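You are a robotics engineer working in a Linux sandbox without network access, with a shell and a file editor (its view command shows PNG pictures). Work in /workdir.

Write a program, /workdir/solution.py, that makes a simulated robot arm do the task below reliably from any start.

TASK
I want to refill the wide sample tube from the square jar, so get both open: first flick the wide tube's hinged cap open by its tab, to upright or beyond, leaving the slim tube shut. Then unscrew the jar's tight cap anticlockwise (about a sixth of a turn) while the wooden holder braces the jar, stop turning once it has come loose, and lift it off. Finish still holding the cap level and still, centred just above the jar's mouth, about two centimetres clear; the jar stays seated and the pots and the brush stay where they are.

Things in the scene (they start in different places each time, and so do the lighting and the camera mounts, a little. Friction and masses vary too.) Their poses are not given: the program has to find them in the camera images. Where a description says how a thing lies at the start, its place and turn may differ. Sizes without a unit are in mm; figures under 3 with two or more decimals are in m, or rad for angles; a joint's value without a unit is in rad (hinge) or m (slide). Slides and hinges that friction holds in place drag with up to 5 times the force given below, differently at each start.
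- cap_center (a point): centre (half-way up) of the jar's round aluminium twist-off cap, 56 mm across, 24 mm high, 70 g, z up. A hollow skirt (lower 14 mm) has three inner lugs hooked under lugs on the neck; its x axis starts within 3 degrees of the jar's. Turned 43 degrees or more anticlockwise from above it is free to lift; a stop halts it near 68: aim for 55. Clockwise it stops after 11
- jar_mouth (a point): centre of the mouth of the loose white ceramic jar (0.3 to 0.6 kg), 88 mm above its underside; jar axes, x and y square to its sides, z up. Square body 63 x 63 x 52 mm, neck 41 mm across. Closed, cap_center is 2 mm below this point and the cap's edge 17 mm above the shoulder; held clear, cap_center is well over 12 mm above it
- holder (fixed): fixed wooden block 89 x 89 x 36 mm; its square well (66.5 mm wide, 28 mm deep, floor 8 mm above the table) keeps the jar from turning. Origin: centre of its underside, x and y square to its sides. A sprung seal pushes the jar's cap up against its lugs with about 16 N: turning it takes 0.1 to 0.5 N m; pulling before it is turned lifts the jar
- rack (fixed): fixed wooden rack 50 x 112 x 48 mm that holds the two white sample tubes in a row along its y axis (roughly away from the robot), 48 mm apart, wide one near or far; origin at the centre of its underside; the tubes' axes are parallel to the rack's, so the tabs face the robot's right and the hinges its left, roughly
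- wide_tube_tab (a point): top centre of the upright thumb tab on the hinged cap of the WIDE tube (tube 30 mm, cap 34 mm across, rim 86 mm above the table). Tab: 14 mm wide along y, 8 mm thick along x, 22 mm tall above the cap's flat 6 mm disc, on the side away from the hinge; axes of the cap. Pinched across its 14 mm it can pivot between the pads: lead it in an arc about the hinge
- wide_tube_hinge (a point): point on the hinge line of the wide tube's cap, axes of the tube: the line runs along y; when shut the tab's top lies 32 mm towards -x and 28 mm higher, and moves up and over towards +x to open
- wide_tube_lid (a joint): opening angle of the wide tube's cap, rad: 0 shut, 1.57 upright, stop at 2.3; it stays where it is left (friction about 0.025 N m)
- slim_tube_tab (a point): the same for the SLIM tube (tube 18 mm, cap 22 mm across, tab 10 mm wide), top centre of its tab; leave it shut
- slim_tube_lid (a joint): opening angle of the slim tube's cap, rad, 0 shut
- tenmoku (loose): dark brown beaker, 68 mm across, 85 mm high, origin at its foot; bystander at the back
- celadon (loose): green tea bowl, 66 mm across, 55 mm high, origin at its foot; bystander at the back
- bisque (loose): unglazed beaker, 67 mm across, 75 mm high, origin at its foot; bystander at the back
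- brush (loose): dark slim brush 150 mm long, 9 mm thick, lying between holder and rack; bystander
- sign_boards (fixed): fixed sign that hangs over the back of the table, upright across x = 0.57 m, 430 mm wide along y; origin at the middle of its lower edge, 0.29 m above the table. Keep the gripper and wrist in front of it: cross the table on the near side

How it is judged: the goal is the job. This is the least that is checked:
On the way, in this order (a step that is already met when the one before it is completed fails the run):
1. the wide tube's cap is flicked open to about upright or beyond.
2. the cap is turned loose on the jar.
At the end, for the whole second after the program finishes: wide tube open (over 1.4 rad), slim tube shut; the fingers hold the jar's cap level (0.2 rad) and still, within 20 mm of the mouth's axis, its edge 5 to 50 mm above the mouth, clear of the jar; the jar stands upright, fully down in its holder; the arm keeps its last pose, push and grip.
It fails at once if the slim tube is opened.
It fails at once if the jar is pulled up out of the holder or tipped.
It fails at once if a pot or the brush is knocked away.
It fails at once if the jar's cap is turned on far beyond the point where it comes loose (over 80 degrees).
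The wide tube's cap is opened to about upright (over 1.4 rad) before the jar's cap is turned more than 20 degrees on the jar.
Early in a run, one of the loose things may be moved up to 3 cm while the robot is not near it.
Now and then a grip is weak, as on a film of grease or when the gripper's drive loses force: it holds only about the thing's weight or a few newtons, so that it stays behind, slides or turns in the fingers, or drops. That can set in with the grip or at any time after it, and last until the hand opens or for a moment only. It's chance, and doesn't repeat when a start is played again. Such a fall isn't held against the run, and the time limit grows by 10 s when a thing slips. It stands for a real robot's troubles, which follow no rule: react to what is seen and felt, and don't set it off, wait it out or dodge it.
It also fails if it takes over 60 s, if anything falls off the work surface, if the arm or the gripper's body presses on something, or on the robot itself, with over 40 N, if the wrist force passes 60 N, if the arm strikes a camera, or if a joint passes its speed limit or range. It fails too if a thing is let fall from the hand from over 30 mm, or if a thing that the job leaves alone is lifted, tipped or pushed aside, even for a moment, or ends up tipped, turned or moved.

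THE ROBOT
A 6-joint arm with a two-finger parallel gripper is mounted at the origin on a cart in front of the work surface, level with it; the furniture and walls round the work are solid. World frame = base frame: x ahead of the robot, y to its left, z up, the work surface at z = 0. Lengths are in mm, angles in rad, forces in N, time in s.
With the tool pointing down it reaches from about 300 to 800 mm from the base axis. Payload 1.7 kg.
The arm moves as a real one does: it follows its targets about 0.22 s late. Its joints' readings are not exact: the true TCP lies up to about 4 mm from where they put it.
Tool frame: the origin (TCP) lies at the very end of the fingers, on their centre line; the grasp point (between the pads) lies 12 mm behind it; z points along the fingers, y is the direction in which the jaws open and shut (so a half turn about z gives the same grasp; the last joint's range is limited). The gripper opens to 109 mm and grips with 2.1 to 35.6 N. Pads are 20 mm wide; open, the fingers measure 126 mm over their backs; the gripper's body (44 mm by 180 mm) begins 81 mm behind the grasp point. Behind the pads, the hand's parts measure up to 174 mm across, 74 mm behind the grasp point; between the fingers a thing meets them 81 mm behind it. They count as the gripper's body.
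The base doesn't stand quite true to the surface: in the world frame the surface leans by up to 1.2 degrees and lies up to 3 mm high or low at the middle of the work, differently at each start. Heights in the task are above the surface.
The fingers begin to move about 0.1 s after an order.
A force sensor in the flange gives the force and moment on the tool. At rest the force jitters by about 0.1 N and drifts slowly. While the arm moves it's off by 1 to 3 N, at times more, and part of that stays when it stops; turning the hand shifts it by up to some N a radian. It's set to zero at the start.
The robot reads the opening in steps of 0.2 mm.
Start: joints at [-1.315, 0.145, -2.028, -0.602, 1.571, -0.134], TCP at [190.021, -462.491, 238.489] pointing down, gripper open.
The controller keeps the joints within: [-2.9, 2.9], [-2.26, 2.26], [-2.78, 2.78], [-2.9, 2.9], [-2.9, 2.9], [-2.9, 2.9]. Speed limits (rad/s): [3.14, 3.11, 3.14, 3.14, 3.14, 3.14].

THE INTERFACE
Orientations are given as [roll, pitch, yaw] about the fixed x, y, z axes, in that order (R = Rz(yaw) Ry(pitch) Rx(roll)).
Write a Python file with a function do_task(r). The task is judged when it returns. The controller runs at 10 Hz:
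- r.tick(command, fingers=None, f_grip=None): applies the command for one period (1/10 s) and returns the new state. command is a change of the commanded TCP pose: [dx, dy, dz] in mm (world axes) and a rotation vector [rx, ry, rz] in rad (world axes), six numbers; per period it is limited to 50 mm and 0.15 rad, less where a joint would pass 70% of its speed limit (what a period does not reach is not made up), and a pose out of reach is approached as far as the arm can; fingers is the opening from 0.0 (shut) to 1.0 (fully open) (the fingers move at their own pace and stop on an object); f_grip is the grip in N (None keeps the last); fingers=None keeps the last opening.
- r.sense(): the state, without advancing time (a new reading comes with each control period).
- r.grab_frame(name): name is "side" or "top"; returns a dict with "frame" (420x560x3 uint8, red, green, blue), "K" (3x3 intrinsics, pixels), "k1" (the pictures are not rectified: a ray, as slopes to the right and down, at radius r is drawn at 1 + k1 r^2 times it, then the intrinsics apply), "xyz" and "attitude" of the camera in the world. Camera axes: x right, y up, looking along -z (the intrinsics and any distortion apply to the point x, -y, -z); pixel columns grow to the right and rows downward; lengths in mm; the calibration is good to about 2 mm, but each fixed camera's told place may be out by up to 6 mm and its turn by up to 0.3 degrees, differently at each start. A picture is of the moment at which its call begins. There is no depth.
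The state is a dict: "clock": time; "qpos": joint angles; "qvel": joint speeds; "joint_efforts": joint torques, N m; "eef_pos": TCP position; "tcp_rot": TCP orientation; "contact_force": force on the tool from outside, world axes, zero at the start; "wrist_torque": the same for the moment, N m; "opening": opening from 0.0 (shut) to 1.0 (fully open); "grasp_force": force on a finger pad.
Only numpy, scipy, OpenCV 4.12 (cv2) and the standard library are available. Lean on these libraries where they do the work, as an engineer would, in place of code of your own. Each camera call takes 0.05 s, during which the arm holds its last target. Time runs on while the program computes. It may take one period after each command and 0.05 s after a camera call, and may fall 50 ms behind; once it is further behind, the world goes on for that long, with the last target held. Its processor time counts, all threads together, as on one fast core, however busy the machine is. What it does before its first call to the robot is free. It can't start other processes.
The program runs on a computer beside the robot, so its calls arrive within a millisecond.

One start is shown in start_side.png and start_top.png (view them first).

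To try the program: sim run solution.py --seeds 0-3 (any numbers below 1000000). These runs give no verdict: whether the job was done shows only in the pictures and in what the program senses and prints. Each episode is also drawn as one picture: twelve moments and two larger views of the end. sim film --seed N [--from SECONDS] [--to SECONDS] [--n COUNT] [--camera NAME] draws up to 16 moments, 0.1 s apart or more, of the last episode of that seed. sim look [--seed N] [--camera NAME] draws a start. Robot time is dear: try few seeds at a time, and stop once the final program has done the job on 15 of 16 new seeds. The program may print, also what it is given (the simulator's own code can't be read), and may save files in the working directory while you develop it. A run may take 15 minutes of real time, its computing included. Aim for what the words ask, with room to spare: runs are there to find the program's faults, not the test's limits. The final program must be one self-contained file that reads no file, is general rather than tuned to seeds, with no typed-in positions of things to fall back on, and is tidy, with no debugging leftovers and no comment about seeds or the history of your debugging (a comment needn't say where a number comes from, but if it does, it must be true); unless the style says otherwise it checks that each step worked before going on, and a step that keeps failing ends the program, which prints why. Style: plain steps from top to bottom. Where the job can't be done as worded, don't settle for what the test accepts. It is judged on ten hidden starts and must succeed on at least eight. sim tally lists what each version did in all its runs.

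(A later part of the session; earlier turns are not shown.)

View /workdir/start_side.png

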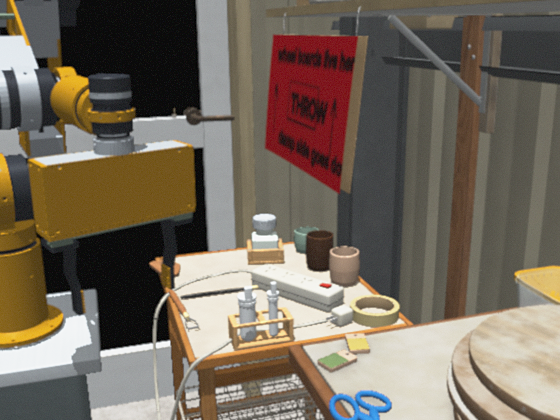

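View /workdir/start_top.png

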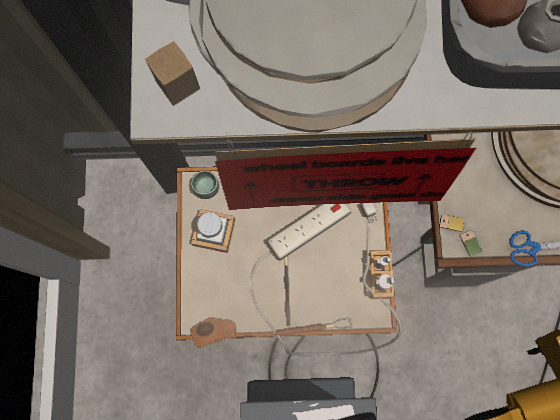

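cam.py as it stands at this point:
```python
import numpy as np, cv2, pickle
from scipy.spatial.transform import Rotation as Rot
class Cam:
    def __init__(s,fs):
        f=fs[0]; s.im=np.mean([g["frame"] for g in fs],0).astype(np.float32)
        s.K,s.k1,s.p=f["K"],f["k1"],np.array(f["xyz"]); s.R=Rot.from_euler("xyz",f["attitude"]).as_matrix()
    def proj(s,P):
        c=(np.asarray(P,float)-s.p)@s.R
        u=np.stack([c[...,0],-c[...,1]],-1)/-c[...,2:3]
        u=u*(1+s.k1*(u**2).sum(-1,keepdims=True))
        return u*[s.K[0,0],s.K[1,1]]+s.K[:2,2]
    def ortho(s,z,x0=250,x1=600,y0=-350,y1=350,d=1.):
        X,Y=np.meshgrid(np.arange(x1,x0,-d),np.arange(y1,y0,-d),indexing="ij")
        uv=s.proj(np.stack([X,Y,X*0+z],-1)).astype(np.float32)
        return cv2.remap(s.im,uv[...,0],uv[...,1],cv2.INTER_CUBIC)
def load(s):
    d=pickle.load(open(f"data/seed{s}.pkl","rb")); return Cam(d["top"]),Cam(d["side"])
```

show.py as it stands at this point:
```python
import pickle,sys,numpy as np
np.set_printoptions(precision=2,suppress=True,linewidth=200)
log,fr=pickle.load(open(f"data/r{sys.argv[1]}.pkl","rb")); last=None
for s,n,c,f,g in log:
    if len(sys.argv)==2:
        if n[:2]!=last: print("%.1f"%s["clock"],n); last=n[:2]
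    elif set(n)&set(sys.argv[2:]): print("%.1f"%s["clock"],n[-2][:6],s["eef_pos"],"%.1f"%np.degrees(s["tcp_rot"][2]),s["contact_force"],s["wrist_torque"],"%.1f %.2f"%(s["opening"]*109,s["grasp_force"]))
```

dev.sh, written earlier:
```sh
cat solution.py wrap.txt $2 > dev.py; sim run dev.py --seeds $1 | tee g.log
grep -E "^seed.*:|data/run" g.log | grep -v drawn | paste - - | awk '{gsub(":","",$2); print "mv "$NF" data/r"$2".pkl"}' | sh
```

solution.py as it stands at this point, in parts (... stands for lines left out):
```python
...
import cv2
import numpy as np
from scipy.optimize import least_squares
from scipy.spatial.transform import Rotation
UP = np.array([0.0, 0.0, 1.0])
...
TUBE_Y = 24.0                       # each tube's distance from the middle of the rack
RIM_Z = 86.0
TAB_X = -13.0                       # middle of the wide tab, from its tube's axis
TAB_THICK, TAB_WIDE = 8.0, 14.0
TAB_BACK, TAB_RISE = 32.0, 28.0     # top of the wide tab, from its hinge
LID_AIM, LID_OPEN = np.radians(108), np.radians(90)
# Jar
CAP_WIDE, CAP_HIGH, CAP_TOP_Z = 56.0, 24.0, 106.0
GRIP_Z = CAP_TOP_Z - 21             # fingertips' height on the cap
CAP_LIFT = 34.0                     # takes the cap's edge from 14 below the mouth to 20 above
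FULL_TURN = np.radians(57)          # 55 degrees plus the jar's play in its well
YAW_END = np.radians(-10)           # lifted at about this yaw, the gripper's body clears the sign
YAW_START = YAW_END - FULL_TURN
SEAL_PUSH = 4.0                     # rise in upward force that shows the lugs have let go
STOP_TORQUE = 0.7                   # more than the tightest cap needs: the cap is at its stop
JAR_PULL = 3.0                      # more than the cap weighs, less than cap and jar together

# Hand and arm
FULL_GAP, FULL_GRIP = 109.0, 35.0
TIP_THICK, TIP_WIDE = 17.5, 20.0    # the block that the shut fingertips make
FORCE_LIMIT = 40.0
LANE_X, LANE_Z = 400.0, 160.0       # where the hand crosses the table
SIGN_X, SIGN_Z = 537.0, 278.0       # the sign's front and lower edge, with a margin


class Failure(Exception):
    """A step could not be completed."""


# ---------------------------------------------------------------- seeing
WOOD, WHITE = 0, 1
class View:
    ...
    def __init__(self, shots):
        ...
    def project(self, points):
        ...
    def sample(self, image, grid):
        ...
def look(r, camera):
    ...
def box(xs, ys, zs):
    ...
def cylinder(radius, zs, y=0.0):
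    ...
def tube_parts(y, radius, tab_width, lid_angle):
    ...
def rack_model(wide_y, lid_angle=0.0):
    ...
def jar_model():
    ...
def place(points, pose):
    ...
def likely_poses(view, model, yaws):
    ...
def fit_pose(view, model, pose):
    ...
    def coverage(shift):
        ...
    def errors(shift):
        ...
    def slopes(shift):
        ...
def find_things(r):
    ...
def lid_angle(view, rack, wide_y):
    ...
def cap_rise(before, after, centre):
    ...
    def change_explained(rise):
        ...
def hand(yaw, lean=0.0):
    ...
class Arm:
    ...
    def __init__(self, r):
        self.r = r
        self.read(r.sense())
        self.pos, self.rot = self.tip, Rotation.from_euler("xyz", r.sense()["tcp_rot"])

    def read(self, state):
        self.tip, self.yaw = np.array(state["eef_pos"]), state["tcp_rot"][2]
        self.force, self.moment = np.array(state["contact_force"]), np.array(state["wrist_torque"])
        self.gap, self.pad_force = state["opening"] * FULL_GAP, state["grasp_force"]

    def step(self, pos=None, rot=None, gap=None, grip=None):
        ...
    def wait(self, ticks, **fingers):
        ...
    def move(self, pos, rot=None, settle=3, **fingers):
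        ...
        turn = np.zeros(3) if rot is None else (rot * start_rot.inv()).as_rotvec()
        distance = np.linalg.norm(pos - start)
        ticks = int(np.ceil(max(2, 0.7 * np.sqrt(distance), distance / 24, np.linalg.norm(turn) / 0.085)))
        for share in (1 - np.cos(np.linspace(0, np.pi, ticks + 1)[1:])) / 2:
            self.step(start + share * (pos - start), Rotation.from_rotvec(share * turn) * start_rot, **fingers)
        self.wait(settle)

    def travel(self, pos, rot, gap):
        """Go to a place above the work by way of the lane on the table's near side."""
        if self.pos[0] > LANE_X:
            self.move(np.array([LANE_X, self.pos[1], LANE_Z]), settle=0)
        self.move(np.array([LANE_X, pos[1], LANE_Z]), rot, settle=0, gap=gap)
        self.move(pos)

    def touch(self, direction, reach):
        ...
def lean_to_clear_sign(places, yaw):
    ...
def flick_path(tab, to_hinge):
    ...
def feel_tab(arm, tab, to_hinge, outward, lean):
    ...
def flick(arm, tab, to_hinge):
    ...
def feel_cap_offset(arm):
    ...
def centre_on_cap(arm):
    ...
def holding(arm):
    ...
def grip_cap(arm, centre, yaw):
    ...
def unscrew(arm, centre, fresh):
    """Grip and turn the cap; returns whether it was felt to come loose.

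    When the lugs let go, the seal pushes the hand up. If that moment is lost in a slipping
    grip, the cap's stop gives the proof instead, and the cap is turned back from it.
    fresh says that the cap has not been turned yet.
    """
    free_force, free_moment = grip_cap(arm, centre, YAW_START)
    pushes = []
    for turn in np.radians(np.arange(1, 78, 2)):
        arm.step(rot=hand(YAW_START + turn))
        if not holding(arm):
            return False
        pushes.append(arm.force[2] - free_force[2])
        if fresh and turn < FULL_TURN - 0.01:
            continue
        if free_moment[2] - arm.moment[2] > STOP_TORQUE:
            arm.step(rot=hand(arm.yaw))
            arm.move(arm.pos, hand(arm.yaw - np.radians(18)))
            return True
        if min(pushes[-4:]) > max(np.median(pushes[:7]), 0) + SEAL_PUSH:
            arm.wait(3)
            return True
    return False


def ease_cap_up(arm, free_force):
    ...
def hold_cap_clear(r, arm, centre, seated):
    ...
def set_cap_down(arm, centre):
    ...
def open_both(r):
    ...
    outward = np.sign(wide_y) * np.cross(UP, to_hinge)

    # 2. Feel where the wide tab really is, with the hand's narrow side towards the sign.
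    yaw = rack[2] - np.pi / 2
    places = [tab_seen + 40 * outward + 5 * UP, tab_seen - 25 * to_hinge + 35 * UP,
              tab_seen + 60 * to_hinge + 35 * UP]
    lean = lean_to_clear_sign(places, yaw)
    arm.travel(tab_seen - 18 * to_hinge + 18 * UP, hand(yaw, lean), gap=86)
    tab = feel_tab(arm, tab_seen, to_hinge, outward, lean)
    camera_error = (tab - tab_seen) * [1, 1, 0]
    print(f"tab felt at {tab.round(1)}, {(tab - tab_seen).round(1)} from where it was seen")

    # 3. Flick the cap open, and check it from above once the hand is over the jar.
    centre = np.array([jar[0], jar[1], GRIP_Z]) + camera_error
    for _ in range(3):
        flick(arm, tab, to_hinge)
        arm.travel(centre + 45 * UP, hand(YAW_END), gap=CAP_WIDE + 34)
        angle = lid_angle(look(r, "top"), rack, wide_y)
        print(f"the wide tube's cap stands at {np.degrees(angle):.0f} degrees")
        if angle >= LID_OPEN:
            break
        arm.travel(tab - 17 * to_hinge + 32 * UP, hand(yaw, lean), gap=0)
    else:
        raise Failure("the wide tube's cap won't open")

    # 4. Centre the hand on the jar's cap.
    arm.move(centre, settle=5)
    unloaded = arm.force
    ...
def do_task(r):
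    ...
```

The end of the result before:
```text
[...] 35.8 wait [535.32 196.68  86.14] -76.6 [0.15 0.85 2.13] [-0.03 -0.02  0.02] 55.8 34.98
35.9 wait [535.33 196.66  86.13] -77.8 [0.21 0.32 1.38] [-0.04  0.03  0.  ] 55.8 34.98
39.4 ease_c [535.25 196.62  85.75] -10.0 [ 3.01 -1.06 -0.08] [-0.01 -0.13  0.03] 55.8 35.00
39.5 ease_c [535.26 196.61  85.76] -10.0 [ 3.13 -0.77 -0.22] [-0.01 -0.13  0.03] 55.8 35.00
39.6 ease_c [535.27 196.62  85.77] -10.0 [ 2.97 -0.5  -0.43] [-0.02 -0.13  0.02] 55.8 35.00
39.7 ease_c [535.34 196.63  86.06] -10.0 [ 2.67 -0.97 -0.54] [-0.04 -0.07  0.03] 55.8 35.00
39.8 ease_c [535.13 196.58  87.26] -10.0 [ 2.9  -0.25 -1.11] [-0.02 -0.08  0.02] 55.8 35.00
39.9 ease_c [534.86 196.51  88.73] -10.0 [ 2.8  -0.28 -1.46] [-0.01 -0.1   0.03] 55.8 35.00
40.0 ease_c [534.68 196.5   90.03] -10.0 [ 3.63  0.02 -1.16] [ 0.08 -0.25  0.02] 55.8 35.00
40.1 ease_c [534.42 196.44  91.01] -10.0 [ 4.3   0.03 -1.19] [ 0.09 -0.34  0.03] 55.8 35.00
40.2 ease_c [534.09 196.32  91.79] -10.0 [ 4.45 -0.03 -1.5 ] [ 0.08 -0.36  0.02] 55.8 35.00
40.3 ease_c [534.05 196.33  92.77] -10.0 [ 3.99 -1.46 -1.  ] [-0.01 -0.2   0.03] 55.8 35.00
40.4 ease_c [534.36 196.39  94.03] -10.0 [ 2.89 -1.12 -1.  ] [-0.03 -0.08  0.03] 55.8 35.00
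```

```bash
cd /workdir; sh dev.sh 19,21,28,34 2>&1 | grep -v drawn; cat > sig.py <<'E'
import pickle,sys,numpy as np,cv2
from cam import Cam
np.set_printoptions(precision=1,suppress=True,linewidth=250)
tiles=[]
for sd in sys.argv[1:]:
    log,fr=pickle.load(open(f"data/r{sd}.pkl","rb"))
    L=[s for s,n,*_ in log if n[:2]==["unscrew","step"]]
    print(sd,"Fz",np.array([s["contact_force"][2] for s in L])[:40]); print("  Mz",np.array([-s["wrist_torque"][2]*100 for s in L]).round().astype(int)[:40])
    print("  lift",np.array([s["contact_force"][2] for s,n,*_ in log if n[0]=="ease_cap_up"]))
    F=[s["contact_force"] for s,n,*_ in log if n[:2]==["flick","step"]]; print("  flick",np.linalg.norm(F-F[0],axis=1))
    side=[f for n,i,f in fr if n=="side"]; P=log[-1][0]["eef_pos"]-[0,0,15]; col=[]
    for fs in (side[:3],side[3:6],side[-3:]):
        C=Cam(fs); u,v=C.proj(P).astype(int); col.append(cv2.resize(C.im[v-30:v+40,u-30:u+30,::-1],None,fx=5,fy=5,interpolation=cv2.INTER_CUBIC))
    tiles.append(np.vstack(col))
cv2.imwrite("a.png",np.hstack(tiles).clip(0,255).astype(np.uint8))
E
python3 sig.py 6 19 21 28 34
```

View /workdir/a.png

```text
seed 19: ran (15.88 s, 0.13 s of it while the program computed)
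  peaks (forces smoothed over 0.04 s; joint_speed as a share of its limit): {'wrist_N': 0.78, 'joint_speed': 0.41}
  printed:
    stopped: the fingers can't find the wide tube's tab
    data/run_246076.pkl
seed 21: ran (35.74 s, 0.34 s of it while the program computed)
  peaks (forces smoothed over 0.04 s; joint_speed as a share of its limit): {'wrist_N': 11.63, 'joint_speed': 0.39}
  printed:
    tab felt at [478.7 -91.3 119.4], [-2.7 -6.9  5.4] from where it was seen
    the wide tube's cap stands at 110 degrees
    the jar's cap is loose after a turn of 57 degrees
    the jar's cap rose 34 mm
    done: the wide tube is open and the jar's cap is held above the jar
    data/run_307210.pkl
seed 28: ran (35.61 s, 0.41 s of it while the program computed)
  peaks (forces smoothed over 0.04 s; joint_speed as a share of its limit): {'wrist_N': 12.37, 'joint_speed': 0.57}
  printed:
    tab felt at [ 455.2 -122.6  115.2], [ 0.4 -8.7  1.2] from where it was seen
    the wide tube's cap stands at 110 degrees
    the jar's cap is loose after a turn of 57 degrees
    the jar's cap rose 33 mm
    done: the wide tube is open and the jar's cap is held above the jar
    data/run_236916.pkl
seed 34: ran (37.29 s, 0.29 s of it while the program computed)
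  peaks (forces smoothed over 0.04 s; joint_speed as a share of its limit): {'wrist_N': 19.25, 'joint_speed': 0.39}
  printed:
    tab felt at [ 398.  -184.7  110.4], [ 4.5  4.  -3.6] from where it was seen
    the wide tube's cap stands at 110 degrees
    the jar's cap is loose after a turn of 57 degrees
    the jar's cap rose 34 mm
    done: the wide tube is open and the jar's cap is held above the jar
    data/run_288765.pkl
4 run
6 Fz [-1.  -0.9 -2.3 -0.1 -0.2 -1.2 -1.9 -1.6 -1.5 -1.8 -1.2 -1.8 -1.1 -0.9 -0.8 -0.1 -1.  -0.7  0.4  1.9  2.3  2.5  4.5  7.   9.9 10.9 12.1 12.4 11.9]
  Mz [-1  1  1 16 19 19 19 22 24 21 20 23 18 21 24 23 23 21 17 22 19 23 22 20 22 21 21 20 22]
  lift [11.7 11.7 11.9  9.7  8.2  1.6 -0.4 -0.7 -0.9 -0.6 -0.6  0.4  0.1  0.1 -1.  -1.7 -0.4 -1.1 -1.1 -1.4 -1.  -0.9]
  flick [0.  1.2 0.6 1.1 3.1 2.6 2.7 2.5 3.3 2.6 2.9 2.5 2.2 2.3 1.7 1.6 2.7 2.  2.4 2.5 2.  2.7 3.6 3.1 2.4 0.9 2.2 1.7 0.6 2.4 2.  2.4 2.8]
19 Fz []
  Mz []
  lift []
Traceback (most recent call last):
  File "/workdir/sig.py", line 10, in <module>
    F=[s["contact_force"] for s,n,*_ in log if n[:2]==["flick","step"]]; print("  flick",np.linalg.norm(F-F[0],axis=1))
                                                                                                          ~^^^
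IndexError: list index out of range
```

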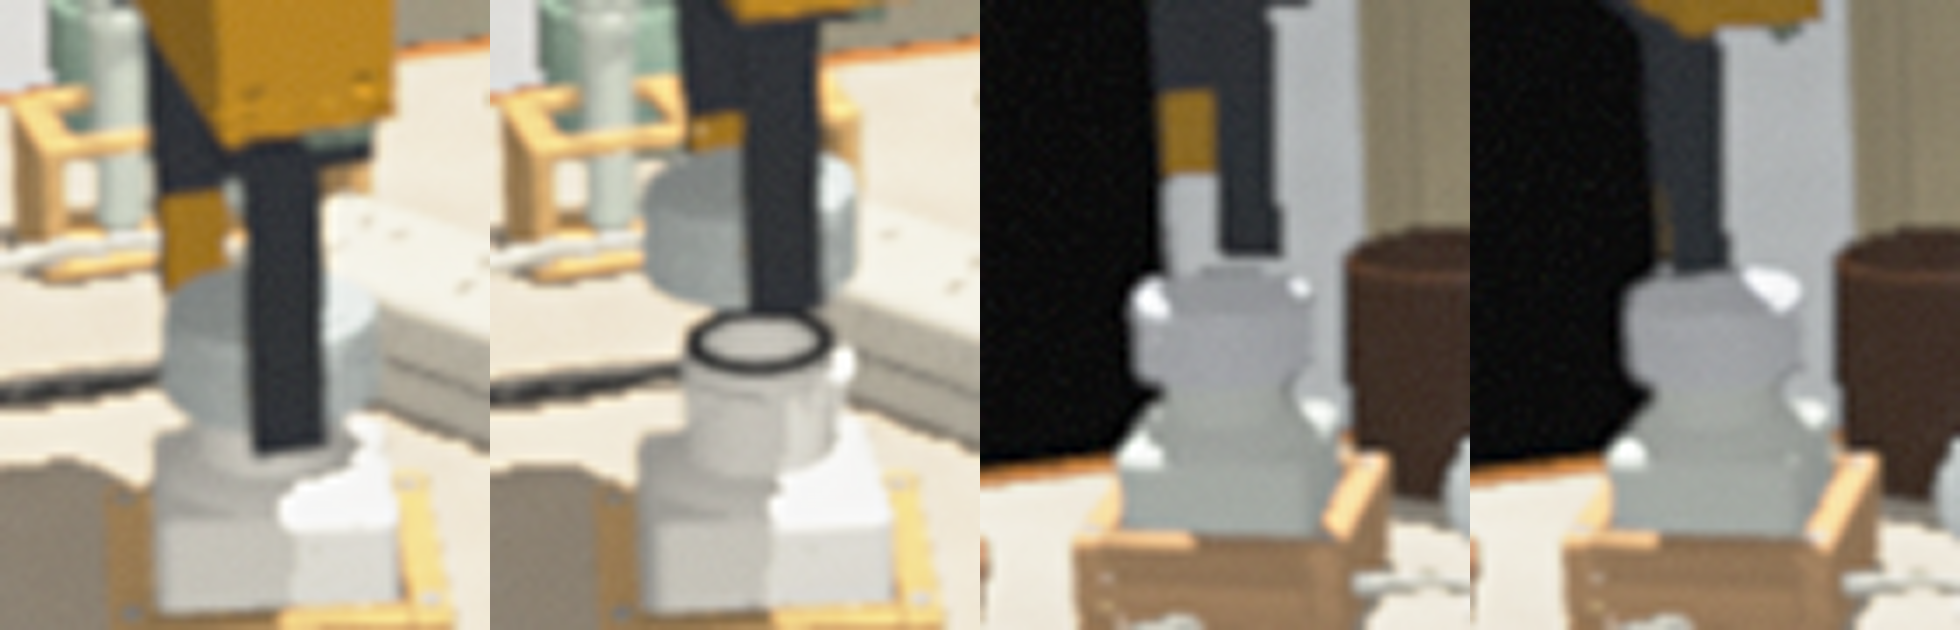

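```bash
cd /workdir; python3 show.py 19 feel_tab | head -24; python3 sig.py 6 21 28 34; sim film --seed 19 --from 4.5 --to 6 --n 4 --camera side; ls pics | grep 19
```

View /workdir/a.png

```text
4.8 move [566.71 247.93 166.92] -0.2 [-1.35  0.32 -0.85] [-0.    0.24  0.  ] 86.0 0.00
4.9 move [567.2  247.71 166.72] -0.2 [-1.54 -0.14 -0.57] [0.   0.25 0.01] 86.0 0.00
5.0 wait [567.42 247.54 166.41] -0.2 [-1.19  0.23 -0.39] [0.   0.24 0.01] 86.0 0.00
5.1 move [567.52 247.44 166.11] -0.3 [-0.48  0.42 -0.6 ] [-0.    0.24  0.  ] 86.0 0.00
5.2 move [567.18 247.24 163.6 ] -0.2 [-1.09  0.54  0.41] [ 0.    0.23 -0.  ] 86.0 0.00
5.3 move [567.43 247.32 158.66] -0.2 [ 0.16  0.71 -0.35] [ 0.    0.22 -0.01] 86.0 0.00
5.4 move [567.84 247.42 150.69] -0.2 [ 0.06  0.2  -0.12] [ 0.01  0.25 -0.02] 86.0 0.00
5.5 wait [567.65 247.3  142.19] -0.2 [-0.58 -0.53 -0.82] [0.   0.25 0.02] 86.0 0.00
5.6 wait [567.63 247.27 137.9 ] -0.2 [-0.51  0.12 -0.86] [-0.    0.25 -0.  ] 86.0 0.00
5.7 wait [567.93 247.4  137.46] -0.2 [-0.88 -0.2  -0.75] [-0.    0.25 -0.  ] 86.0 0.00
5.8 wait [568.2  247.46 137.92] -0.3 [-0.65 -0.29 -1.01] [-0.    0.24  0.01] 86.0 0.00
5.9 wait [568.29 247.51 138.02] -0.3 [-1.05 -0.48 -0.72] [-0.01  0.26  0.02] 76.3 0.00
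6.0 wait [568.26 247.53 137.82] -0.3 [-1.52 -0.56 -0.66] [-0.01  0.25  0.02] 61.2 0.00
6.1 wait [568.26 247.49 137.64] -0.3 [-1.4   0.15 -1.23] [-0.    0.24  0.02] 45.6 0.00
6.2 wait [568.2  247.56 137.51] -0.3 [-0.88 -0.17 -1.  ] [-0.01  0.24  0.01] 30.0 0.00
6.3 wait [567.86 247.44 137.14] -0.3 [-1.05  0.25 -1.05] [0.   0.25 0.01] 14.2 0.00
6.4 wait [567.72 247.38 136.93] -0.3 [-0.69  0.24 -0.34] [-0.    0.26 -0.  ] 2.3 0.00
6.5 wait [567.66 247.36 136.86] -0.3 [-0.82  0.37 -0.19] [0.01 0.25 0.01] 0.5 0.00
6.6 wait [567.63 247.35 136.82] -0.3 [-0.83  0.31 -0.11] [0.   0.26 0.01] 0.5 0.00
6.7 wait [567.62 247.35 136.84] -0.3 [-0.42  0.19 -0.03] [0.   0.26 0.  ] 10.2 0.00
6.8 wait [567.58 247.34 136.77] -0.3 [-0.56  0.36 -0.22] [-0.01  0.26 -0.01] 25.1 0.00
6.9 wait [567.6  247.33 136.77] -0.3 [-1.05  0.47 -0.06] [0.   0.26 0.01] 40.9 0.00
7.0 wait [567.6  247.35 136.8 ] -0.3 [-0.67  0.45  0.05] [-0.01  0.26  0.01] 56.5 0.00
7.1 wait [567.58 247.32 136.75] -0.3 [-0.77  0.43 -0.  ] [-0.01  0.24  0.  ] 72.3 0.00
6 Fz [-1.  -0.9 -2.3 -0.1 -0.2 -1.2 -1.9 -1.6 -1.5 -1.8 -1.2 -1.8 -1.1 -0.9 -0.8 -0.1 -1.  -0.7  0.4  1.9  2.3  2.5  4.5  7.   9.9 10.9 12.1 12.4 11.9]
  Mz [-1  1  1 16 19 19 19 22 24 21 20 23 18 21 24 23 23 21 17 22 19 23 22 20 22 21 21 20 22]
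  lift [11.7 11.7 11.9  9.7  8.2  1.6 -0.4 -0.7 -0.9 -0.6 -0.6  0.4  0.1  0.1 -1.  -1.7 -0.4 -1.1 -1.1 -1.4 -1.  -0.9]
  flick [0.  1.2 0.6 1.1 3.1 2.6 2.7 2.5 3.3 2.6 2.9 2.5 2.2 2.3 1.7 1.6 2.7 2.  2.4 2.5 2.  2.7 3.6 3.1 2.4 0.9 2.2 1.7 0.6 2.4 2.  2.4 2.8]
21 Fz [-0.7  0.3  0.3  1.3  1.   0.8  1.6  1.4  0.1 -0.2  0.6 -0.1 -0.3  0.6  1.5  1.6  1.3  1.9  2.2  3.3  3.8  4.7  6.   6.9  9.6 10.7 11.1  9.8  9.8]
  Mz [ 2  6 12 21 21 25 20 23 24 22 22 24 22 22 22 22 20 22 19 19 22 15 16 12 11  7  7  9 10]
  lift [10.4 10.7  4.1  0.2 -0.7 -0.8 -0.3 -1.2 -1.1 -0.7 -0.7]
  flick [0.  1.4 1.7 1.1 3.  1.9 1.7 2.2 2.  1.5 2.3 1.8 1.8 2.9 2.3 1.6 2.3 1.2 1.7 1.9 0.9 1.5 1.9 1.6 1.9 1.9 1.5 2.  1.3 1.9 1.5 1.7 1.4]
28 Fz [-0.6 -1.2 -1.3 -0.   0.7  0.5 -0.4 -1.  -0.9 -1.  -1.1 -1.2 -0.5  0.2 -0.2  0.3  0.4  1.2  1.7  2.2  3.   3.9  5.9  7.8  9.9 10.3 11.1 11.4 11.2]
  Mz [ 3  3  3 17 18 18 19 16 16 18 17 19 16 17 17 17 17 16 15 16 15 13 14 12 11 10  9  7  9]
  lift [12.  12.  12.  10.2  4.4  0.6 -0.5 -1.  -1.2 -1.4 -0.7]
  flick [0.  0.5 1.3 0.9 2.3 1.7 2.1 1.5 2.  1.9 1.6 1.7 1.7 1.  1.1 2.4 1.7 0.8 2.1 1.3 1.7 1.8 1.5 1.4 1.4 0.7 0.8 0.6 0.4 1.  1.7 0.6 1.2]
34 Fz [-0.6 -0.3 -0.5 -0.6  0.3  2.4  2.4  3.1  3.1  3.4  3.9  3.5  4.7  4.6  5.   4.7  5.5  5.2  5.   6.7  8.1  8.6 10.3 10.1 11.5 10.7 11.  10.8 11.7]
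  Mz [-1  1  2 18 18 17 19 16 16 18 17 19 18 17 16 17 17 16 15 16 14 13 12 10 12 11 12 14 15]
  lift [11.9 11.7 12.   9.6  5.1  0.8 -1.1 -0.7 -0.9 -1.1 -1.7]
  flick [0.  1.  1.1 0.9 2.1 3.2 1.7 2.5 2.7 3.1 2.9 2.2 2.2 1.9 2.2 2.1 2.4 2.5 2.2 2.8 1.9 2.3 2.6 3.6 1.5 2.6 1.3 2.2 1.6 1.3 1.7 2.6 2.1]
picture: /workdir/pics/part_1_19.png
film_51_19.png
part_1_19.png
```

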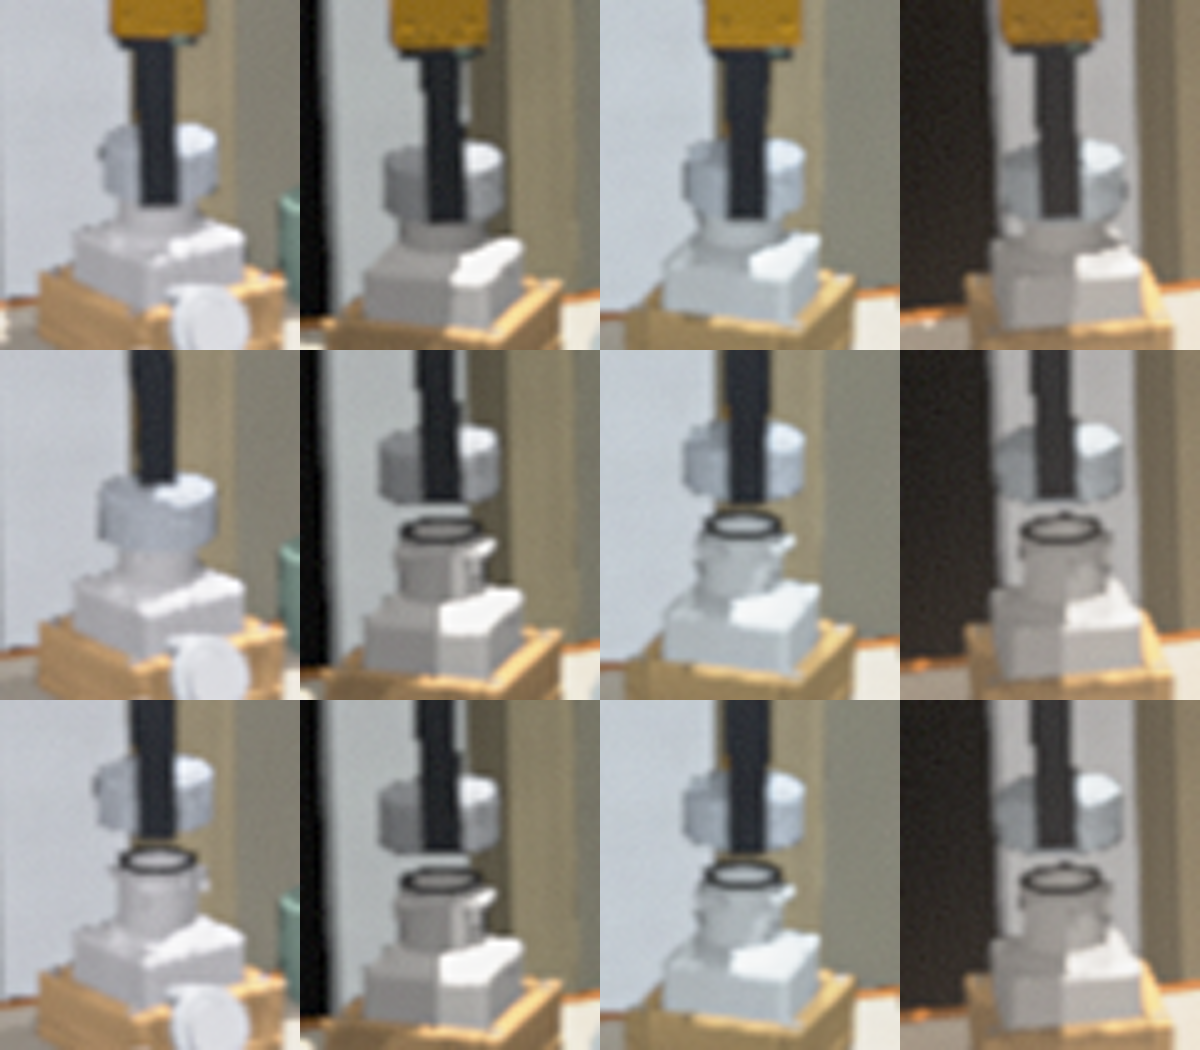

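```bash
cd /workdir; python3 - <<'E'
import pickle,numpy as np
np.set_printoptions(precision=2,suppress=True,linewidth=200)
log,fr=pickle.load(open("data/r19.pkl","rb")); p=np.array([189.9,-462,237.7])
for s,n,c,f,g in log[:44]:
    p=p+c[:3]; print("%.1f"%s["clock"],p,s["eef_pos"],s["tcp_rot"],s["qpos"],s["qvel"])
E
```

```text
0.4 [ 190.41 -460.28  237.51] [ 189.9  -462.03  237.64] [-3.14  0.   -1.18] [-1.32  0.15 -2.03 -0.6   1.57 -0.13] [ 0. -0.  0. -0. -0. -0.]
0.5 [ 191.92 -455.13  236.95] [ 189.9  -462.01  237.64] [-3.14  0.   -1.18] [-1.31  0.15 -2.03 -0.6   1.57 -0.13] [-0.   -0.   -0.01 -0.   -0.    0.  ]
0.6 [ 194.42 -446.6   236.03] [ 189.85 -459.6   236.54] [-3.14  0.   -1.18] [-1.31  0.14 -2.04 -0.6   1.57 -0.14] [ 0.03 -0.07 -0.14 -0.09  0.03 -0.03]
0.7 [ 197.9  -434.78  234.74] [ 191.56 -454.25  236.19] [-3.14 -0.   -1.17] [-1.31  0.13 -2.06 -0.62  1.57 -0.14] [ 0.07 -0.15 -0.23 -0.13  0.03 -0.05]
0.8 [ 202.3  -419.77  233.12] [ 194.46 -445.75  235.94] [-3.14 -0.01 -1.16] [-1.3   0.11 -2.08 -0.63  1.58 -0.15] [ 0.1  -0.21 -0.33 -0.18  0.04 -0.06]
0.9 [ 207.6  -401.73  231.16] [ 198.09 -434.22  235.06] [-3.13 -0.01 -1.14] [-1.29  0.09 -2.12 -0.65  1.58 -0.15] [ 0.13 -0.26 -0.41 -0.22  0.06 -0.08]
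1.0 [ 213.75 -380.83  228.89] [ 202.47 -419.69  233.55] [-3.13 -0.02 -1.11] [-1.27  0.06 -2.17 -0.67  1.59 -0.16] [ 0.17 -0.32 -0.5  -0.26  0.07 -0.09]
1.1 [ 220.67 -357.26  226.33] [ 207.77 -402.16  231.75] [-3.12 -0.03 -1.09] [-1.26  0.03 -2.22 -0.7   1.6  -0.17] [ 0.21 -0.37 -0.57 -0.3   0.08 -0.09]
1.2 [ 228.31 -331.26  223.5 ] [ 213.95 -381.78  229.68] [-3.11 -0.05 -1.05] [-1.23 -0.01 -2.28 -0.73  1.61 -0.18] [ 0.27 -0.42 -0.62 -0.32  0.09 -0.08]
1.3 [ 236.59 -303.07  220.44] [ 220.94 -358.72  227.32] [-3.11 -0.06 -1.02] [-1.2  -0.06 -2.34 -0.77  1.62 -0.19] [ 0.33 -0.46 -0.66 -0.34  0.09 -0.06]
1.4 [ 245.43 -272.97  217.17] [ 228.67 -333.23  224.7 ] [-3.1  -0.08 -0.98] [-1.17 -0.11 -2.41 -0.8   1.62 -0.19] [ 0.4  -0.49 -0.69 -0.36  0.1  -0.02]
1.5 [ 254.75 -241.24  213.73] [ 237.1  -305.55  221.84] [-3.1  -0.09 -0.93] [-1.12 -0.15 -2.48 -0.84  1.63 -0.19] [ 0.48 -0.5  -0.7  -0.37  0.09  0.  ]
1.6 [ 264.46 -208.2   210.14] [ 246.15 -275.94  218.75] [-3.09 -0.11 -0.88] [-1.07 -0.2  -2.55 -0.88  1.64 -0.19] [ 0.58 -0.49 -0.69 -0.4   0.08  0.1 ]
1.7 [ 274.46 -174.16  206.45] [ 255.72 -244.79  215.48] [-3.08 -0.13 -0.83] [-1.   -0.25 -2.62 -0.92  1.65 -0.17] [ 0.7  -0.44 -0.67 -0.46  0.06  0.2 ]
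1.8 [ 284.65 -139.44  202.68] [ 265.71 -212.33  212.05] [-3.08 -0.16 -0.78] [-0.93 -0.29 -2.68 -0.97  1.65 -0.15] [ 0.83 -0.35 -0.6  -0.46  0.02  0.31]
1.9 [ 294.95 -104.39  198.87] [ 276.69 -179.15  209.98] [-3.08 -0.18 -0.73] [-0.84 -0.32 -2.73 -1.01  1.65 -0.11] [ 0.99 -0.29 -0.39 -0.31 -0.    0.44]
2.0 [305.25 -69.34 195.07] [ 289.68 -146.34  211.7 ] [-3.07 -0.19 -0.67] [-0.73 -0.35 -2.76 -1.03  1.65 -0.06] [ 1.12 -0.19 -0.18 -0.22 -0.09  0.55]
2.1 [315.45 -34.63 191.3 ] [ 303.86 -113.74  215.89] [-3.07 -0.21 -0.61] [-0.61 -0.36 -2.77 -1.06  1.64  0.  ] [ 1.22  0.   -0.07 -0.32 -0.15  0.63]
2.2 [325.45  -0.59 187.6 ] [318.43 -80.69 221.27] [-3.07 -0.24 -0.56] [-0.49 -0.35 -2.77 -1.1   1.62  0.07] [ 1.27  0.23  0.   -0.53 -0.19  0.67]
2.3 [335.15  32.46 184.01] [332.74 -47.19 224.82] [-3.08 -0.26 -0.5 ] [-0.36 -0.31 -2.77 -1.16  1.6   0.13] [ 1.27  0.54  0.   -0.75 -0.23  0.66]
2.4 [344.47  64.18 180.57] [345.08 -13.38 224.71] [-3.08 -0.28 -0.44] [-0.24 -0.24 -2.77 -1.25  1.58  0.2 ] [ 1.21  0.76  0.   -0.92 -0.25  0.61]
2.5 [353.31  94.28 177.3 ] [354.45  19.94 221.15] [-3.08 -0.29 -0.39] [-0.12 -0.16 -2.77 -1.34  1.55  0.26] [ 1.13  0.87 -0.   -0.96 -0.26  0.54]
2.6 [361.59 122.47 174.24] [361.01  51.84 215.24] [-3.09 -0.31 -0.33] [-0.01 -0.07 -2.77 -1.43  1.52  0.31] [ 1.02  0.88  0.12 -0.85 -0.26  0.46]
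2.7 [369.23 148.47 171.41] [369.4   81.82 211.85] [-3.1  -0.32 -0.28] [ 0.08  0.01 -2.75 -1.51  1.5   0.35] [ 0.9   0.81  0.24 -0.69 -0.25  0.37]
2.8 [376.16 172.04 168.86] [377.53 110.05 208.9 ] [-3.1  -0.34 -0.24] [ 0.17  0.09 -2.72 -1.57  1.47  0.38] [ 0.78  0.71  0.31 -0.51 -0.23  0.28]
2.9 [382.3  192.95 166.59] [384.91 136.2  206.08] [-3.11 -0.36 -0.19] [ 0.24  0.16 -2.69 -1.61  1.45  0.41] [ 0.67  0.61  0.35 -0.35 -0.2   0.21]
3.0 [387.6  210.99 164.63] [391.6  160.03 203.53] [-3.12 -0.37 -0.15] [ 0.3   0.21 -2.66 -1.64  1.43  0.42] [ 0.56  0.51  0.36 -0.23 -0.17  0.15]
3.1 [392.   225.99 163.  ] [397.55 181.26 201.26] [-3.12 -0.38 -0.11] [ 0.35  0.26 -2.62 -1.66  1.42  0.44] [ 0.46  0.42  0.35 -0.14 -0.15  0.1 ]
3.2 [395.48 237.81 161.71] [402.7  199.68 199.3 ] [-3.13 -0.39 -0.08] [ 0.39  0.3  -2.59 -1.67  1.4   0.44] [ 0.37  0.34  0.32 -0.08 -0.12  0.06]
3.3 [397.98 246.34 160.79] [406.96 215.06 197.61] [-3.14 -0.4  -0.06] [ 0.43  0.33 -2.56 -1.68  1.39  0.45] [ 0.29  0.27  0.28 -0.04 -0.1   0.05]
3.4 [399.5  251.49 160.23] [411.08 227.46 196.54] [-3.14 -0.41 -0.04] [ 0.45  0.35 -2.53 -1.68  1.38  0.45] [ 0.21  0.22  0.25 -0.02 -0.08  0.02]
3.5 [400.   253.21 160.04] [414.33 236.62 195.37] [ 3.14 -0.42 -0.02] [ 0.47  0.37 -2.51 -1.68  1.38  0.45] [ 0.14  0.16  0.17 -0.01 -0.05  0.01]
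3.6 [404.51 253.21 159.2 ] [416.33 242.3  194.43] [ 3.14 -0.42 -0.01] [ 0.48  0.38 -2.49 -1.68  1.37  0.45] [ 0.07  0.09  0.11 -0.   -0.02  0.  ]
3.7 [417.48 253.21 156.77] [419.12 245.21 194.1 ] [ 3.14 -0.42 -0.01] [ 0.48  0.39 -2.48 -1.68  1.37  0.45] [-0.    0.1   0.14  0.   -0.01 -0.  ]
3.8 [437.36 253.21 153.04] [425.75 247.78 194.15] [ 3.14 -0.43 -0.01] [ 0.48  0.41 -2.46 -1.68  1.37  0.45] [-0.06  0.19  0.27  0.    0.   -0.11]
3.9 [461.75 253.21 148.47] [439.   249.2  193.34] [ 3.14 -0.43 -0.  ] [ 0.47  0.43 -2.43 -1.68  1.38  0.44] [-0.16  0.3   0.43  0.1   0.06 -0.15]
4.0 [487.7  253.21 143.61] [457.3  249.54 189.71] [ 3.14 -0.43 -0.  ] [ 0.45  0.47 -2.38 -1.67  1.38  0.42] [-0.2   0.38  0.58  0.16  0.07 -0.19]
4.1 [512.08 253.21 139.04] [479.65 249.72 185.32] [ 3.14 -0.43 -0.  ] [ 0.43  0.51 -2.31 -1.65  1.39  0.4 ] [-0.21  0.43  0.68  0.22  0.08 -0.19]
4.2 [531.96 253.21 135.32] [503.55 249.69 180.55] [ 3.14 -0.43 -0.  ] [ 0.41  0.55 -2.24 -1.62  1.4   0.38] [-0.2   0.43  0.7   0.25  0.07 -0.18]
4.3 [544.94 253.21 132.89] [526.1  249.51 175.89] [ 3.14 -0.43 -0.  ] [ 0.39  0.59 -2.18 -1.6   1.41  0.36] [-0.16  0.38  0.64  0.25  0.06 -0.15]
4.4 [549.44 253.21 132.04] [544.68 249.17 171.97] [ 3.14 -0.43 -0.01] [ 0.38  0.62 -2.12 -1.57  1.41  0.35] [-0.12  0.28  0.49  0.2   0.04 -0.11]
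4.5 [549.44 253.21 132.04] [557.1  248.85 169.24] [ 3.14 -0.43 -0.01] [ 0.37  0.65 -2.08 -1.56  1.41  0.34] [-0.07  0.16  0.29  0.12  0.03 -0.06]
4.6 [549.44 253.21 132.04] [563.16 248.54 167.44] [ 3.14 -0.43 -0.  ] [ 0.36  0.66 -2.06 -1.55  1.42  0.34] [-0.03  0.06  0.12  0.09  0.02 -0.03]
4.7 [549.44 253.21 132.04] [565.61 248.16 166.94] [ 3.14 -0.43 -0.  ] [ 0.36  0.66 -2.05 -1.54  1.42  0.33] [-0.02  0.01  0.05  0.04  0.01 -0.02]
```

```bash
cd /workdir; python3 - <<'E'
s=open("solution.py").read()
def rep(a,b):
    global s
    assert s.count(a)==1,a
    s=s.replace(a,b)
a=s.index("    def travel"); b=s.index("    def touch")
s=s[:a]+'''    def travel(self, pos, yaw, lean, gap):
        """Go to a place above the work by way of the lane on the table's near side.

        The hand crosses upright, as leaning it that near the base folds the elbow to its limit.
        """
        self.move(np.array([LANE_X, max(self.pos[1], LANE_END_Y), LANE_Z]), hand(self.yaw), settle=0)
        self.move(np.array([LANE_X, pos[1], LANE_Z]), hand(yaw), settle=0, gap=gap)
        for _ in range(3):
            self.move(pos, hand(yaw, lean), settle=4)
            if np.linalg.norm(self.tip - pos) < 5:
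                return
            self.wait(5)
            self.pos, self.rot = self.tip, self.tip_rot
        raise Failure(f"the arm can't reach {pos.round()}")

'''+s[b:]
rep('''self.pos, self.rot = self.tip, Rotation.from_euler("xyz", r.sense()["tcp_rot"])''',"self.pos, self.rot = self.tip, self.tip_rot")
rep('''        self.tip, self.yaw = np.array(state["eef_pos"]), state["tcp_rot"][2]
''','''        self.tip, self.tip_rot = np.array(state["eef_pos"]), Rotation.from_euler("xyz", state["tcp_rot"])
        self.yaw = state["tcp_rot"][2]
''')
rep("# where the hand crosses the table\n","# where the hand crosses the table\nLANE_END_Y = -200.0                 # where it joins the lane from its start\n")
rep("18 * UP, hand(yaw, lean), gap=86)","18 * UP, yaw, lean, gap=86)")
rep("hand(YAW_END), gap=CAP_WIDE + 34)","YAW_END, 0.0, gap=CAP_WIDE + 34)")
rep("32 * UP, hand(yaw, lean), gap=0)","32 * UP, yaw, lean, gap=0)")
rep("SEAL_PUSH = 4.0                     # rise in upward force that shows the lugs have let go","SEAL_PUSH, SEAL_RISE = 6.5, 4.0     # upward force, and its rise in the turn, once the lugs let go")
rep("max(np.median(pushes[:7]), 0) + SEAL_PUSH:","max(SEAL_PUSH, np.median(pushes[:7]) + SEAL_RISE):")
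open("solution.py","w").write(s)
E
cat > f4.txt <<'E'
# claim "loose" after 20 degrees
_u=unscrew
def unscrew(arm,centre,fresh):
    if not fresh: return _u(arm,centre,fresh)
    grip_cap(arm,centre,YAW_END-.35); arm.move(arm.pos,hand(YAW_END)); return True
E
cat > f5.txt <<'E'
# first flick gives up at about 45 degrees; later the cap is left 10 mm behind in the fingers
_fp=flick_path; _k=0
def flick_path(a,b):
    global _k; _k+=1
    return _fp(a,b)[:14] if _k==1 else _fp(a,b)
_e=ease_cap_up; _j=0
def ease_cap_up(arm,f):
    global _j; _j+=1
    if _j==1:
        arm.wait(3,gap=64); arm.move(arm.pos+12*UP); arm.wait(4,gap=0); return True
    return _e(arm,f)
E
sh dev.sh 19 f4.txt; python3 show.py 19 ease_cap_up | head -18; sh dev.sh 7 f5.txt; python3 show.py 7 set_cap_down;  python3 show.py 7 flick | tail -42
```

```text
seed 19: ran (48.18 s, 0.33 s of it while the program computed)
  peaks (forces smoothed over 0.04 s; joint_speed as a share of its limit): {'wrist_N': 10.4, 'joint_speed': 0.41}
  printed:
    tab felt at [548.1 261.5 117.7], [-1.4 -9.6  3.7] from where it was seen
    the wide tube's cap stands at 110 degrees
    the jar's cap is loose after a turn of 56 degrees
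    the cap is still hooked on the jar
    the jar's cap is loose after a turn of 31 degrees
    the jar's cap rose 35 mm
    done: the wide tube is open and the jar's cap is held above the jar
    data/run_246076.pkl
seed 19 drawn, picture: /workdir/pics/film_52_19.png
1 run
32.7 ease_c [452.46 -84.62  85.81] -10.1 [-1.99  0.8  -7.3 ] [-0.02  0.01 -0.23] 55.8 34.96
32.8 move [452.45 -84.6   85.81] -10.0 [-1.69  0.32 -7.36] [-0.    0.01 -0.22] 55.8 34.96
32.9 move [452.45 -84.61  85.81] -10.0 [-1.92  0.91 -7.43] [-0.    0.01 -0.22] 55.8 34.96
33.0 wait [452.45 -84.62  85.81] -10.0 [-1.6   0.72 -7.18] [-0.    0.01 -0.22] 55.8 34.96
33.1 wait [452.37 -84.62  85.78] -10.0 [-1.01  0.79 -5.39] [ 0.02 -0.16 -0.21] 55.8 34.97
33.2 wait [452.37 -84.63  85.78] -10.0 [-1.04  1.11 -5.45] [ 0.1  -0.12 -0.21] 55.8 34.97
44.3 ease_c [452.36 -84.71  85.93] -10.0 [-1.25  0.64 -0.56] [-0.03  0.16 -0.01] 55.8 34.99
44.4 ease_c [452.35 -84.72  85.91] -10.0 [-1.26  0.96 -0.65] [-0.04  0.15  0.  ] 55.8 34.99
44.5 ease_c [452.37 -84.72  85.93] -10.0 [-1.1   0.91 -0.74] [-0.02  0.14 -0.  ] 55.8 34.99
44.6 ease_c [451.95 -84.58  86.1 ] -10.0 [-1.14  0.8  -1.92] [-0.01 -0.01 -0.  ] 55.8 34.99
44.7 ease_c [451.56 -84.43  87.28] -10.0 [-0.67  1.01 -0.93] [-0.   -0.   -0.01] 55.8 34.99
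44.8 ease_c [451.34 -84.36  88.69] -10.0 [-0.25  0.57 -1.11] [-0.   -0.02 -0.02] 55.8 34.99
44.9 ease_c [451.07 -84.31  89.84] -10.0 [ 0.62  0.61 -1.1 ] [ 0.   -0.11 -0.01] 55.8 34.99
45.0 ease_c [451.15 -84.35  90.98] -10.0 [-0.55  0.31 -0.38] [ 0.    0.   -0.01] 55.8 34.99
45.1 ease_c [451.56 -84.5   92.24] -10.0 [-1.19 -0.24 -2.34] [-0.02 -0.03  0.01] 55.8 34.99
45.2 ease_c [451.89 -84.61  93.47] -10.0 [-0.53  0.28 -2.23] [-0.01 -0.01  0.  ] 55.8 34.99
45.3 ease_c [452.07 -84.66  94.59] -10.0 [-0.13  1.35 -1.15] [-0.01 -0.02 -0.01] 55.8 34.99
seed 7: ran (52.24 s, 0.54 s of it while the program computed)
  peaks (forces smoothed over 0.04 s; joint_speed as a share of its limit): {'wrist_N': 21.57, 'joint_speed': 0.39}
  printed:
    tab felt at [449.8 152.6 115.5], [-0.1 -2.6  1.5] from where it was seen
    the wide tube's cap stands at 30 degrees
    the wide tube's cap stands at 110 degrees
    the jar's cap is loose after a turn of 57 degrees
    the jar's cap rose 23 mm
    the cap slipped in the fingers
    the jar's cap rose 34 mm
    done: the wide tube is open and the jar's cap is held above the jar
    data/run_268968.pkl
seed 7 drawn, picture: /workdir/pics/film_53_7.png
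1 run
44.9 set_ca [418.88 -78.26 119.79] -10.0 [-1.27  0.85 -1.08] [0.02 0.04 0.01] 55.1 34.99
45.0 set_ca [418.88 -78.27 119.79] -10.0 [-1.45  0.95 -1.15] [0.04 0.03 0.03] 55.1 34.99
45.1 set_ca [419.39 -78.54 119.44] -10.0 [-2.24  1.18 -0.85] [0.03 0.06 0.02] 55.1 34.99
45.2 set_ca [420.62 -78.97 118.12] -10.0 [-1.78  0.97 -0.86] [0.02 0.05 0.02] 55.1 34.99
45.3 set_ca [420.47 -78.91 115.43] -10.0 [-1.46  1.07 -0.1 ] [0.03 0.03 0.02] 55.1 34.99
45.4 set_ca [419.63 -78.6  112.54] -10.0 [-2.21  1.26  0.73] [0.05 0.03 0.03] 55.1 34.99
45.5 set_ca [419.28 -78.49 110.24] -10.0 [-1.72  1.04 -0.65] [0.03 0.05 0.02] 55.1 34.99
45.6 set_ca [419.12 -78.41 108.12] -10.0 [-1.29  0.05 -0.59] [0.03 0.03 0.02] 55.1 34.99
45.7 set_ca [419.02 -78.41 106.07] -10.0 [-1.25  0.92 -0.5 ] [0.03 0.03 0.02] 55.1 34.99
45.8 set_ca [418.96 -78.37 104.02] -10.0 [-2.03  0.93 -0.11] [0.04 0.04 0.03] 55.1 34.99
45.9 set_ca [418.93 -78.38 102.01] -10.0 [-1.69  0.92  0.58] [0.03 0.03 0.02] 55.1 34.99
46.0 set_ca [418.91 -78.36 100.  ] -10.0 [-1.96  0.98  0.13] [0.02 0.04 0.02] 55.1 34.99
46.1 set_ca [418.92 -78.35  98.  ] -10.0 [-1.37  0.97 -0.33] [0.03 0.03 0.03] 55.1 34.99
46.2 set_ca [419.65 -78.55  96.85] -10.0 [-7.79  4.56 12.18] [ 0.74  1.19 -0.03] 55.1 35.06
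46.3 set_ca [419.88 -78.6   95.49] -10.0 [-9.78  5.63 16.62] [ 1.03  1.62 -0.05] 55.1 35.08
23.0 move [445.31 135.93  99.57] -15.6 [-1.81  0.67  0.66] [0.03 0.03 0.02] 0.5 0.00
23.1 flick [445.17 136.41  99.06] -15.7 [-2.19  0.94  0.44] [0.02 0.04 0.02] 0.5 0.00
23.2 flick [444.56 137.67  98.5 ] -15.7 [-1.85  1.27  0.18] [0.04 0.04 0.02] 0.5 0.00
23.3 flick [445.61 139.02  99.35] -15.7 [-1.48  0.22 -0.3 ] [0.02 0.04 0.02] 0.5 0.00
23.4 flick [446.36 140.18 100.26] -15.6 [-2.01  0.25 -0.9 ] [0.01 0.05 0.02] 0.5 0.00
23.5 flick [446.46 141.21 102.44] -15.6 [-2.9   1.02 -0.92] [0.02 0.07 0.03] 0.5 0.00
23.6 flick [447.12 142.41 105.72] -15.6 [-2.07  0.96 -0.41] [0.02 0.06 0.02] 0.5 0.00
23.7 flick [447.61 143.67 108.55] -15.6 [-0.96  0.19  0.21] [0.01 0.02 0.01] 0.5 0.00
23.8 flick [447.96 145.   110.87] -15.6 [-0.67  0.78 -0.38] [0.02 0.02 0.01] 0.5 0.00
23.9 flick [448.34 146.47 113.01] -15.6 [-1.46  0.78 -1.47] [0.01 0.05 0.02] 0.5 0.00
24.0 flick [448.76 148.06 115.02] -15.6 [-2.32  0.75 -1.13] [0.02 0.07 0.01] 0.5 0.00
24.1 flick [449.24 149.8  116.95] -15.6 [-2.15  0.51 -0.4 ] [0.01 0.06 0.02] 0.5 0.00
24.2 flick [449.75 151.63 118.73] -15.6 [-1.01  1.16  0.07] [0.03 0.04 0.02] 0.5 0.00
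24.3 flick [450.3  153.55 120.39] -15.6 [-1.71  0.75  0.17] [0.01 0.04 0.03] 0.5 0.00
24.4 flick [450.88 155.63 121.93] -15.6 [-1.59  0.17  0.09] [0.   0.05 0.02] 0.5 0.00
24.5 flick [451.47 157.8  123.31] -15.6 [-2.16 -0.42 -0.46] [0.01 0.05 0.02] 0.5 0.00
24.6 flick [452.05 159.7  124.43] -15.6 [-2.89 -2.45 -0.08] [-0.64  0.26  0.03] 0.5 1.16
24.7 flick [452.57 161.69 125.31] -15.6 [-2.53 -2.88  0.47] [-0.63  0.19  0.01] 0.5 1.11
24.8 flick [453.31 164.16 126.28] -15.6 [-2.49 -2.41  0.07] [-0.62  0.22  0.02] 0.5 1.11
24.9 flick [454.13 166.78 127.26] -15.6 [-2.21 -2.41  0.7 ] [-0.6   0.25  0.02] 0.5 1.11
25.0 flick [455.03 169.64 128.39] -15.6 [-2.19 -2.59  1.35] [-0.59  0.24  0.02] 0.5 1.12
25.1 flick [455.99 172.43 129.58] -15.6 [-3.81 -2.5   0.57] [-0.57  0.26  0.02] 0.5 1.08
25.2 flick [457.   175.22 130.81] -15.6 [-2.88 -1.84  0.52] [-0.52  0.25  0.02] 0.5 1.05
25.3 flick [457.83 177.96 130.88] -15.6 [-2.58 -2.04  2.74] [-0.52  0.2   0.02] 0.5 1.49
25.4 flick [458.81 181.11 130.44] -15.6 [-2.31 -1.5   4.68] [-0.38  0.29  0.02] 0.5 2.35
25.5 flick [459.69 184.36 129.84] -15.6 [-2.6  -2.05  4.75] [-0.36  0.16  0.01] 0.5 2.39
25.6 flick [460.51 187.55 129.04] -15.6 [-1.01 -1.74  4.4 ] [-0.4  -0.13  0.02] 0.5 2.02
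25.7 flick [461.3  190.67 127.98] -15.6 [ 0.74 -3.25  2.89] [-0.56 -0.41 -0.02] 0.5 1.48
25.8 flick [461.93 193.86 126.67] -15.6 [-0.26 -2.4   2.73] [-0.5  -0.32  0.  ] 0.5 1.36
25.9 flick [462.41 197.11 125.22] -15.6 [-0.62 -2.01  2.13] [-0.47 -0.17  0.  ] 0.5 1.16
26.0 flick [462.99 200.31 123.98] -15.6 [-1.95 -2.35  3.77] [-0.58 -0.01  0.02] 0.5 1.72
26.1 flick [463.87 203.45 123.15] -15.6 [-2.25 -2.18  3.29] [-0.51  0.13  0.02] 0.5 1.38
26.2 flick [464.7  206.55 122.16] -15.6 [-2.79 -1.59  3.2 ] [-0.44  0.16  0.04] 0.5 1.34
26.3 flick [465.46 209.47 120.86] -15.6 [-1.97 -2.28  2.79] [-0.43  0.06  0.02] 0.5 1.35
26.4 wait [466.08 212.19 119.24] -15.6 [-0.24 -0.84  4.57] [-0.4  -0.2   0.04] 0.5 1.42
26.5 wait [466.43 213.98 117.92] -15.6 [ 0.51 -0.61  3.83] [-0.34 -0.33  0.03] 0.5 1.63
26.6 wait [466.55 214.77 117.49] -15.6 [-0.67 -0.92  3.45] [-0.34 -0.08  0.02] 0.5 1.34
26.7 move [466.54 215.08 117.41] -15.6 [-0.37 -1.29  2.75] [-0.28 -0.08  0.01] 0.5 0.93
26.8 move [466.93 215.44 117.86] -15.6 [-1.47  0.8  -0.74] [0.01 0.03 0.01] 0.5 0.00
26.9 move [466.49 215.33 121.44] -15.6 [-1.71  0.35 -0.76] [-0.01  0.05  0.  ] 0.5 0.00
27.0 move [467.24 215.59 131.33] -15.6 [-1.88  0.11 -0.72] [0.01 0.05 0.02] 0.5 0.00
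27.1 wait [468.15 215.86 141.05] -15.6 [-1.19  0.88  0.15] [0.02 0.03 0.02] 0.5 0.00
```

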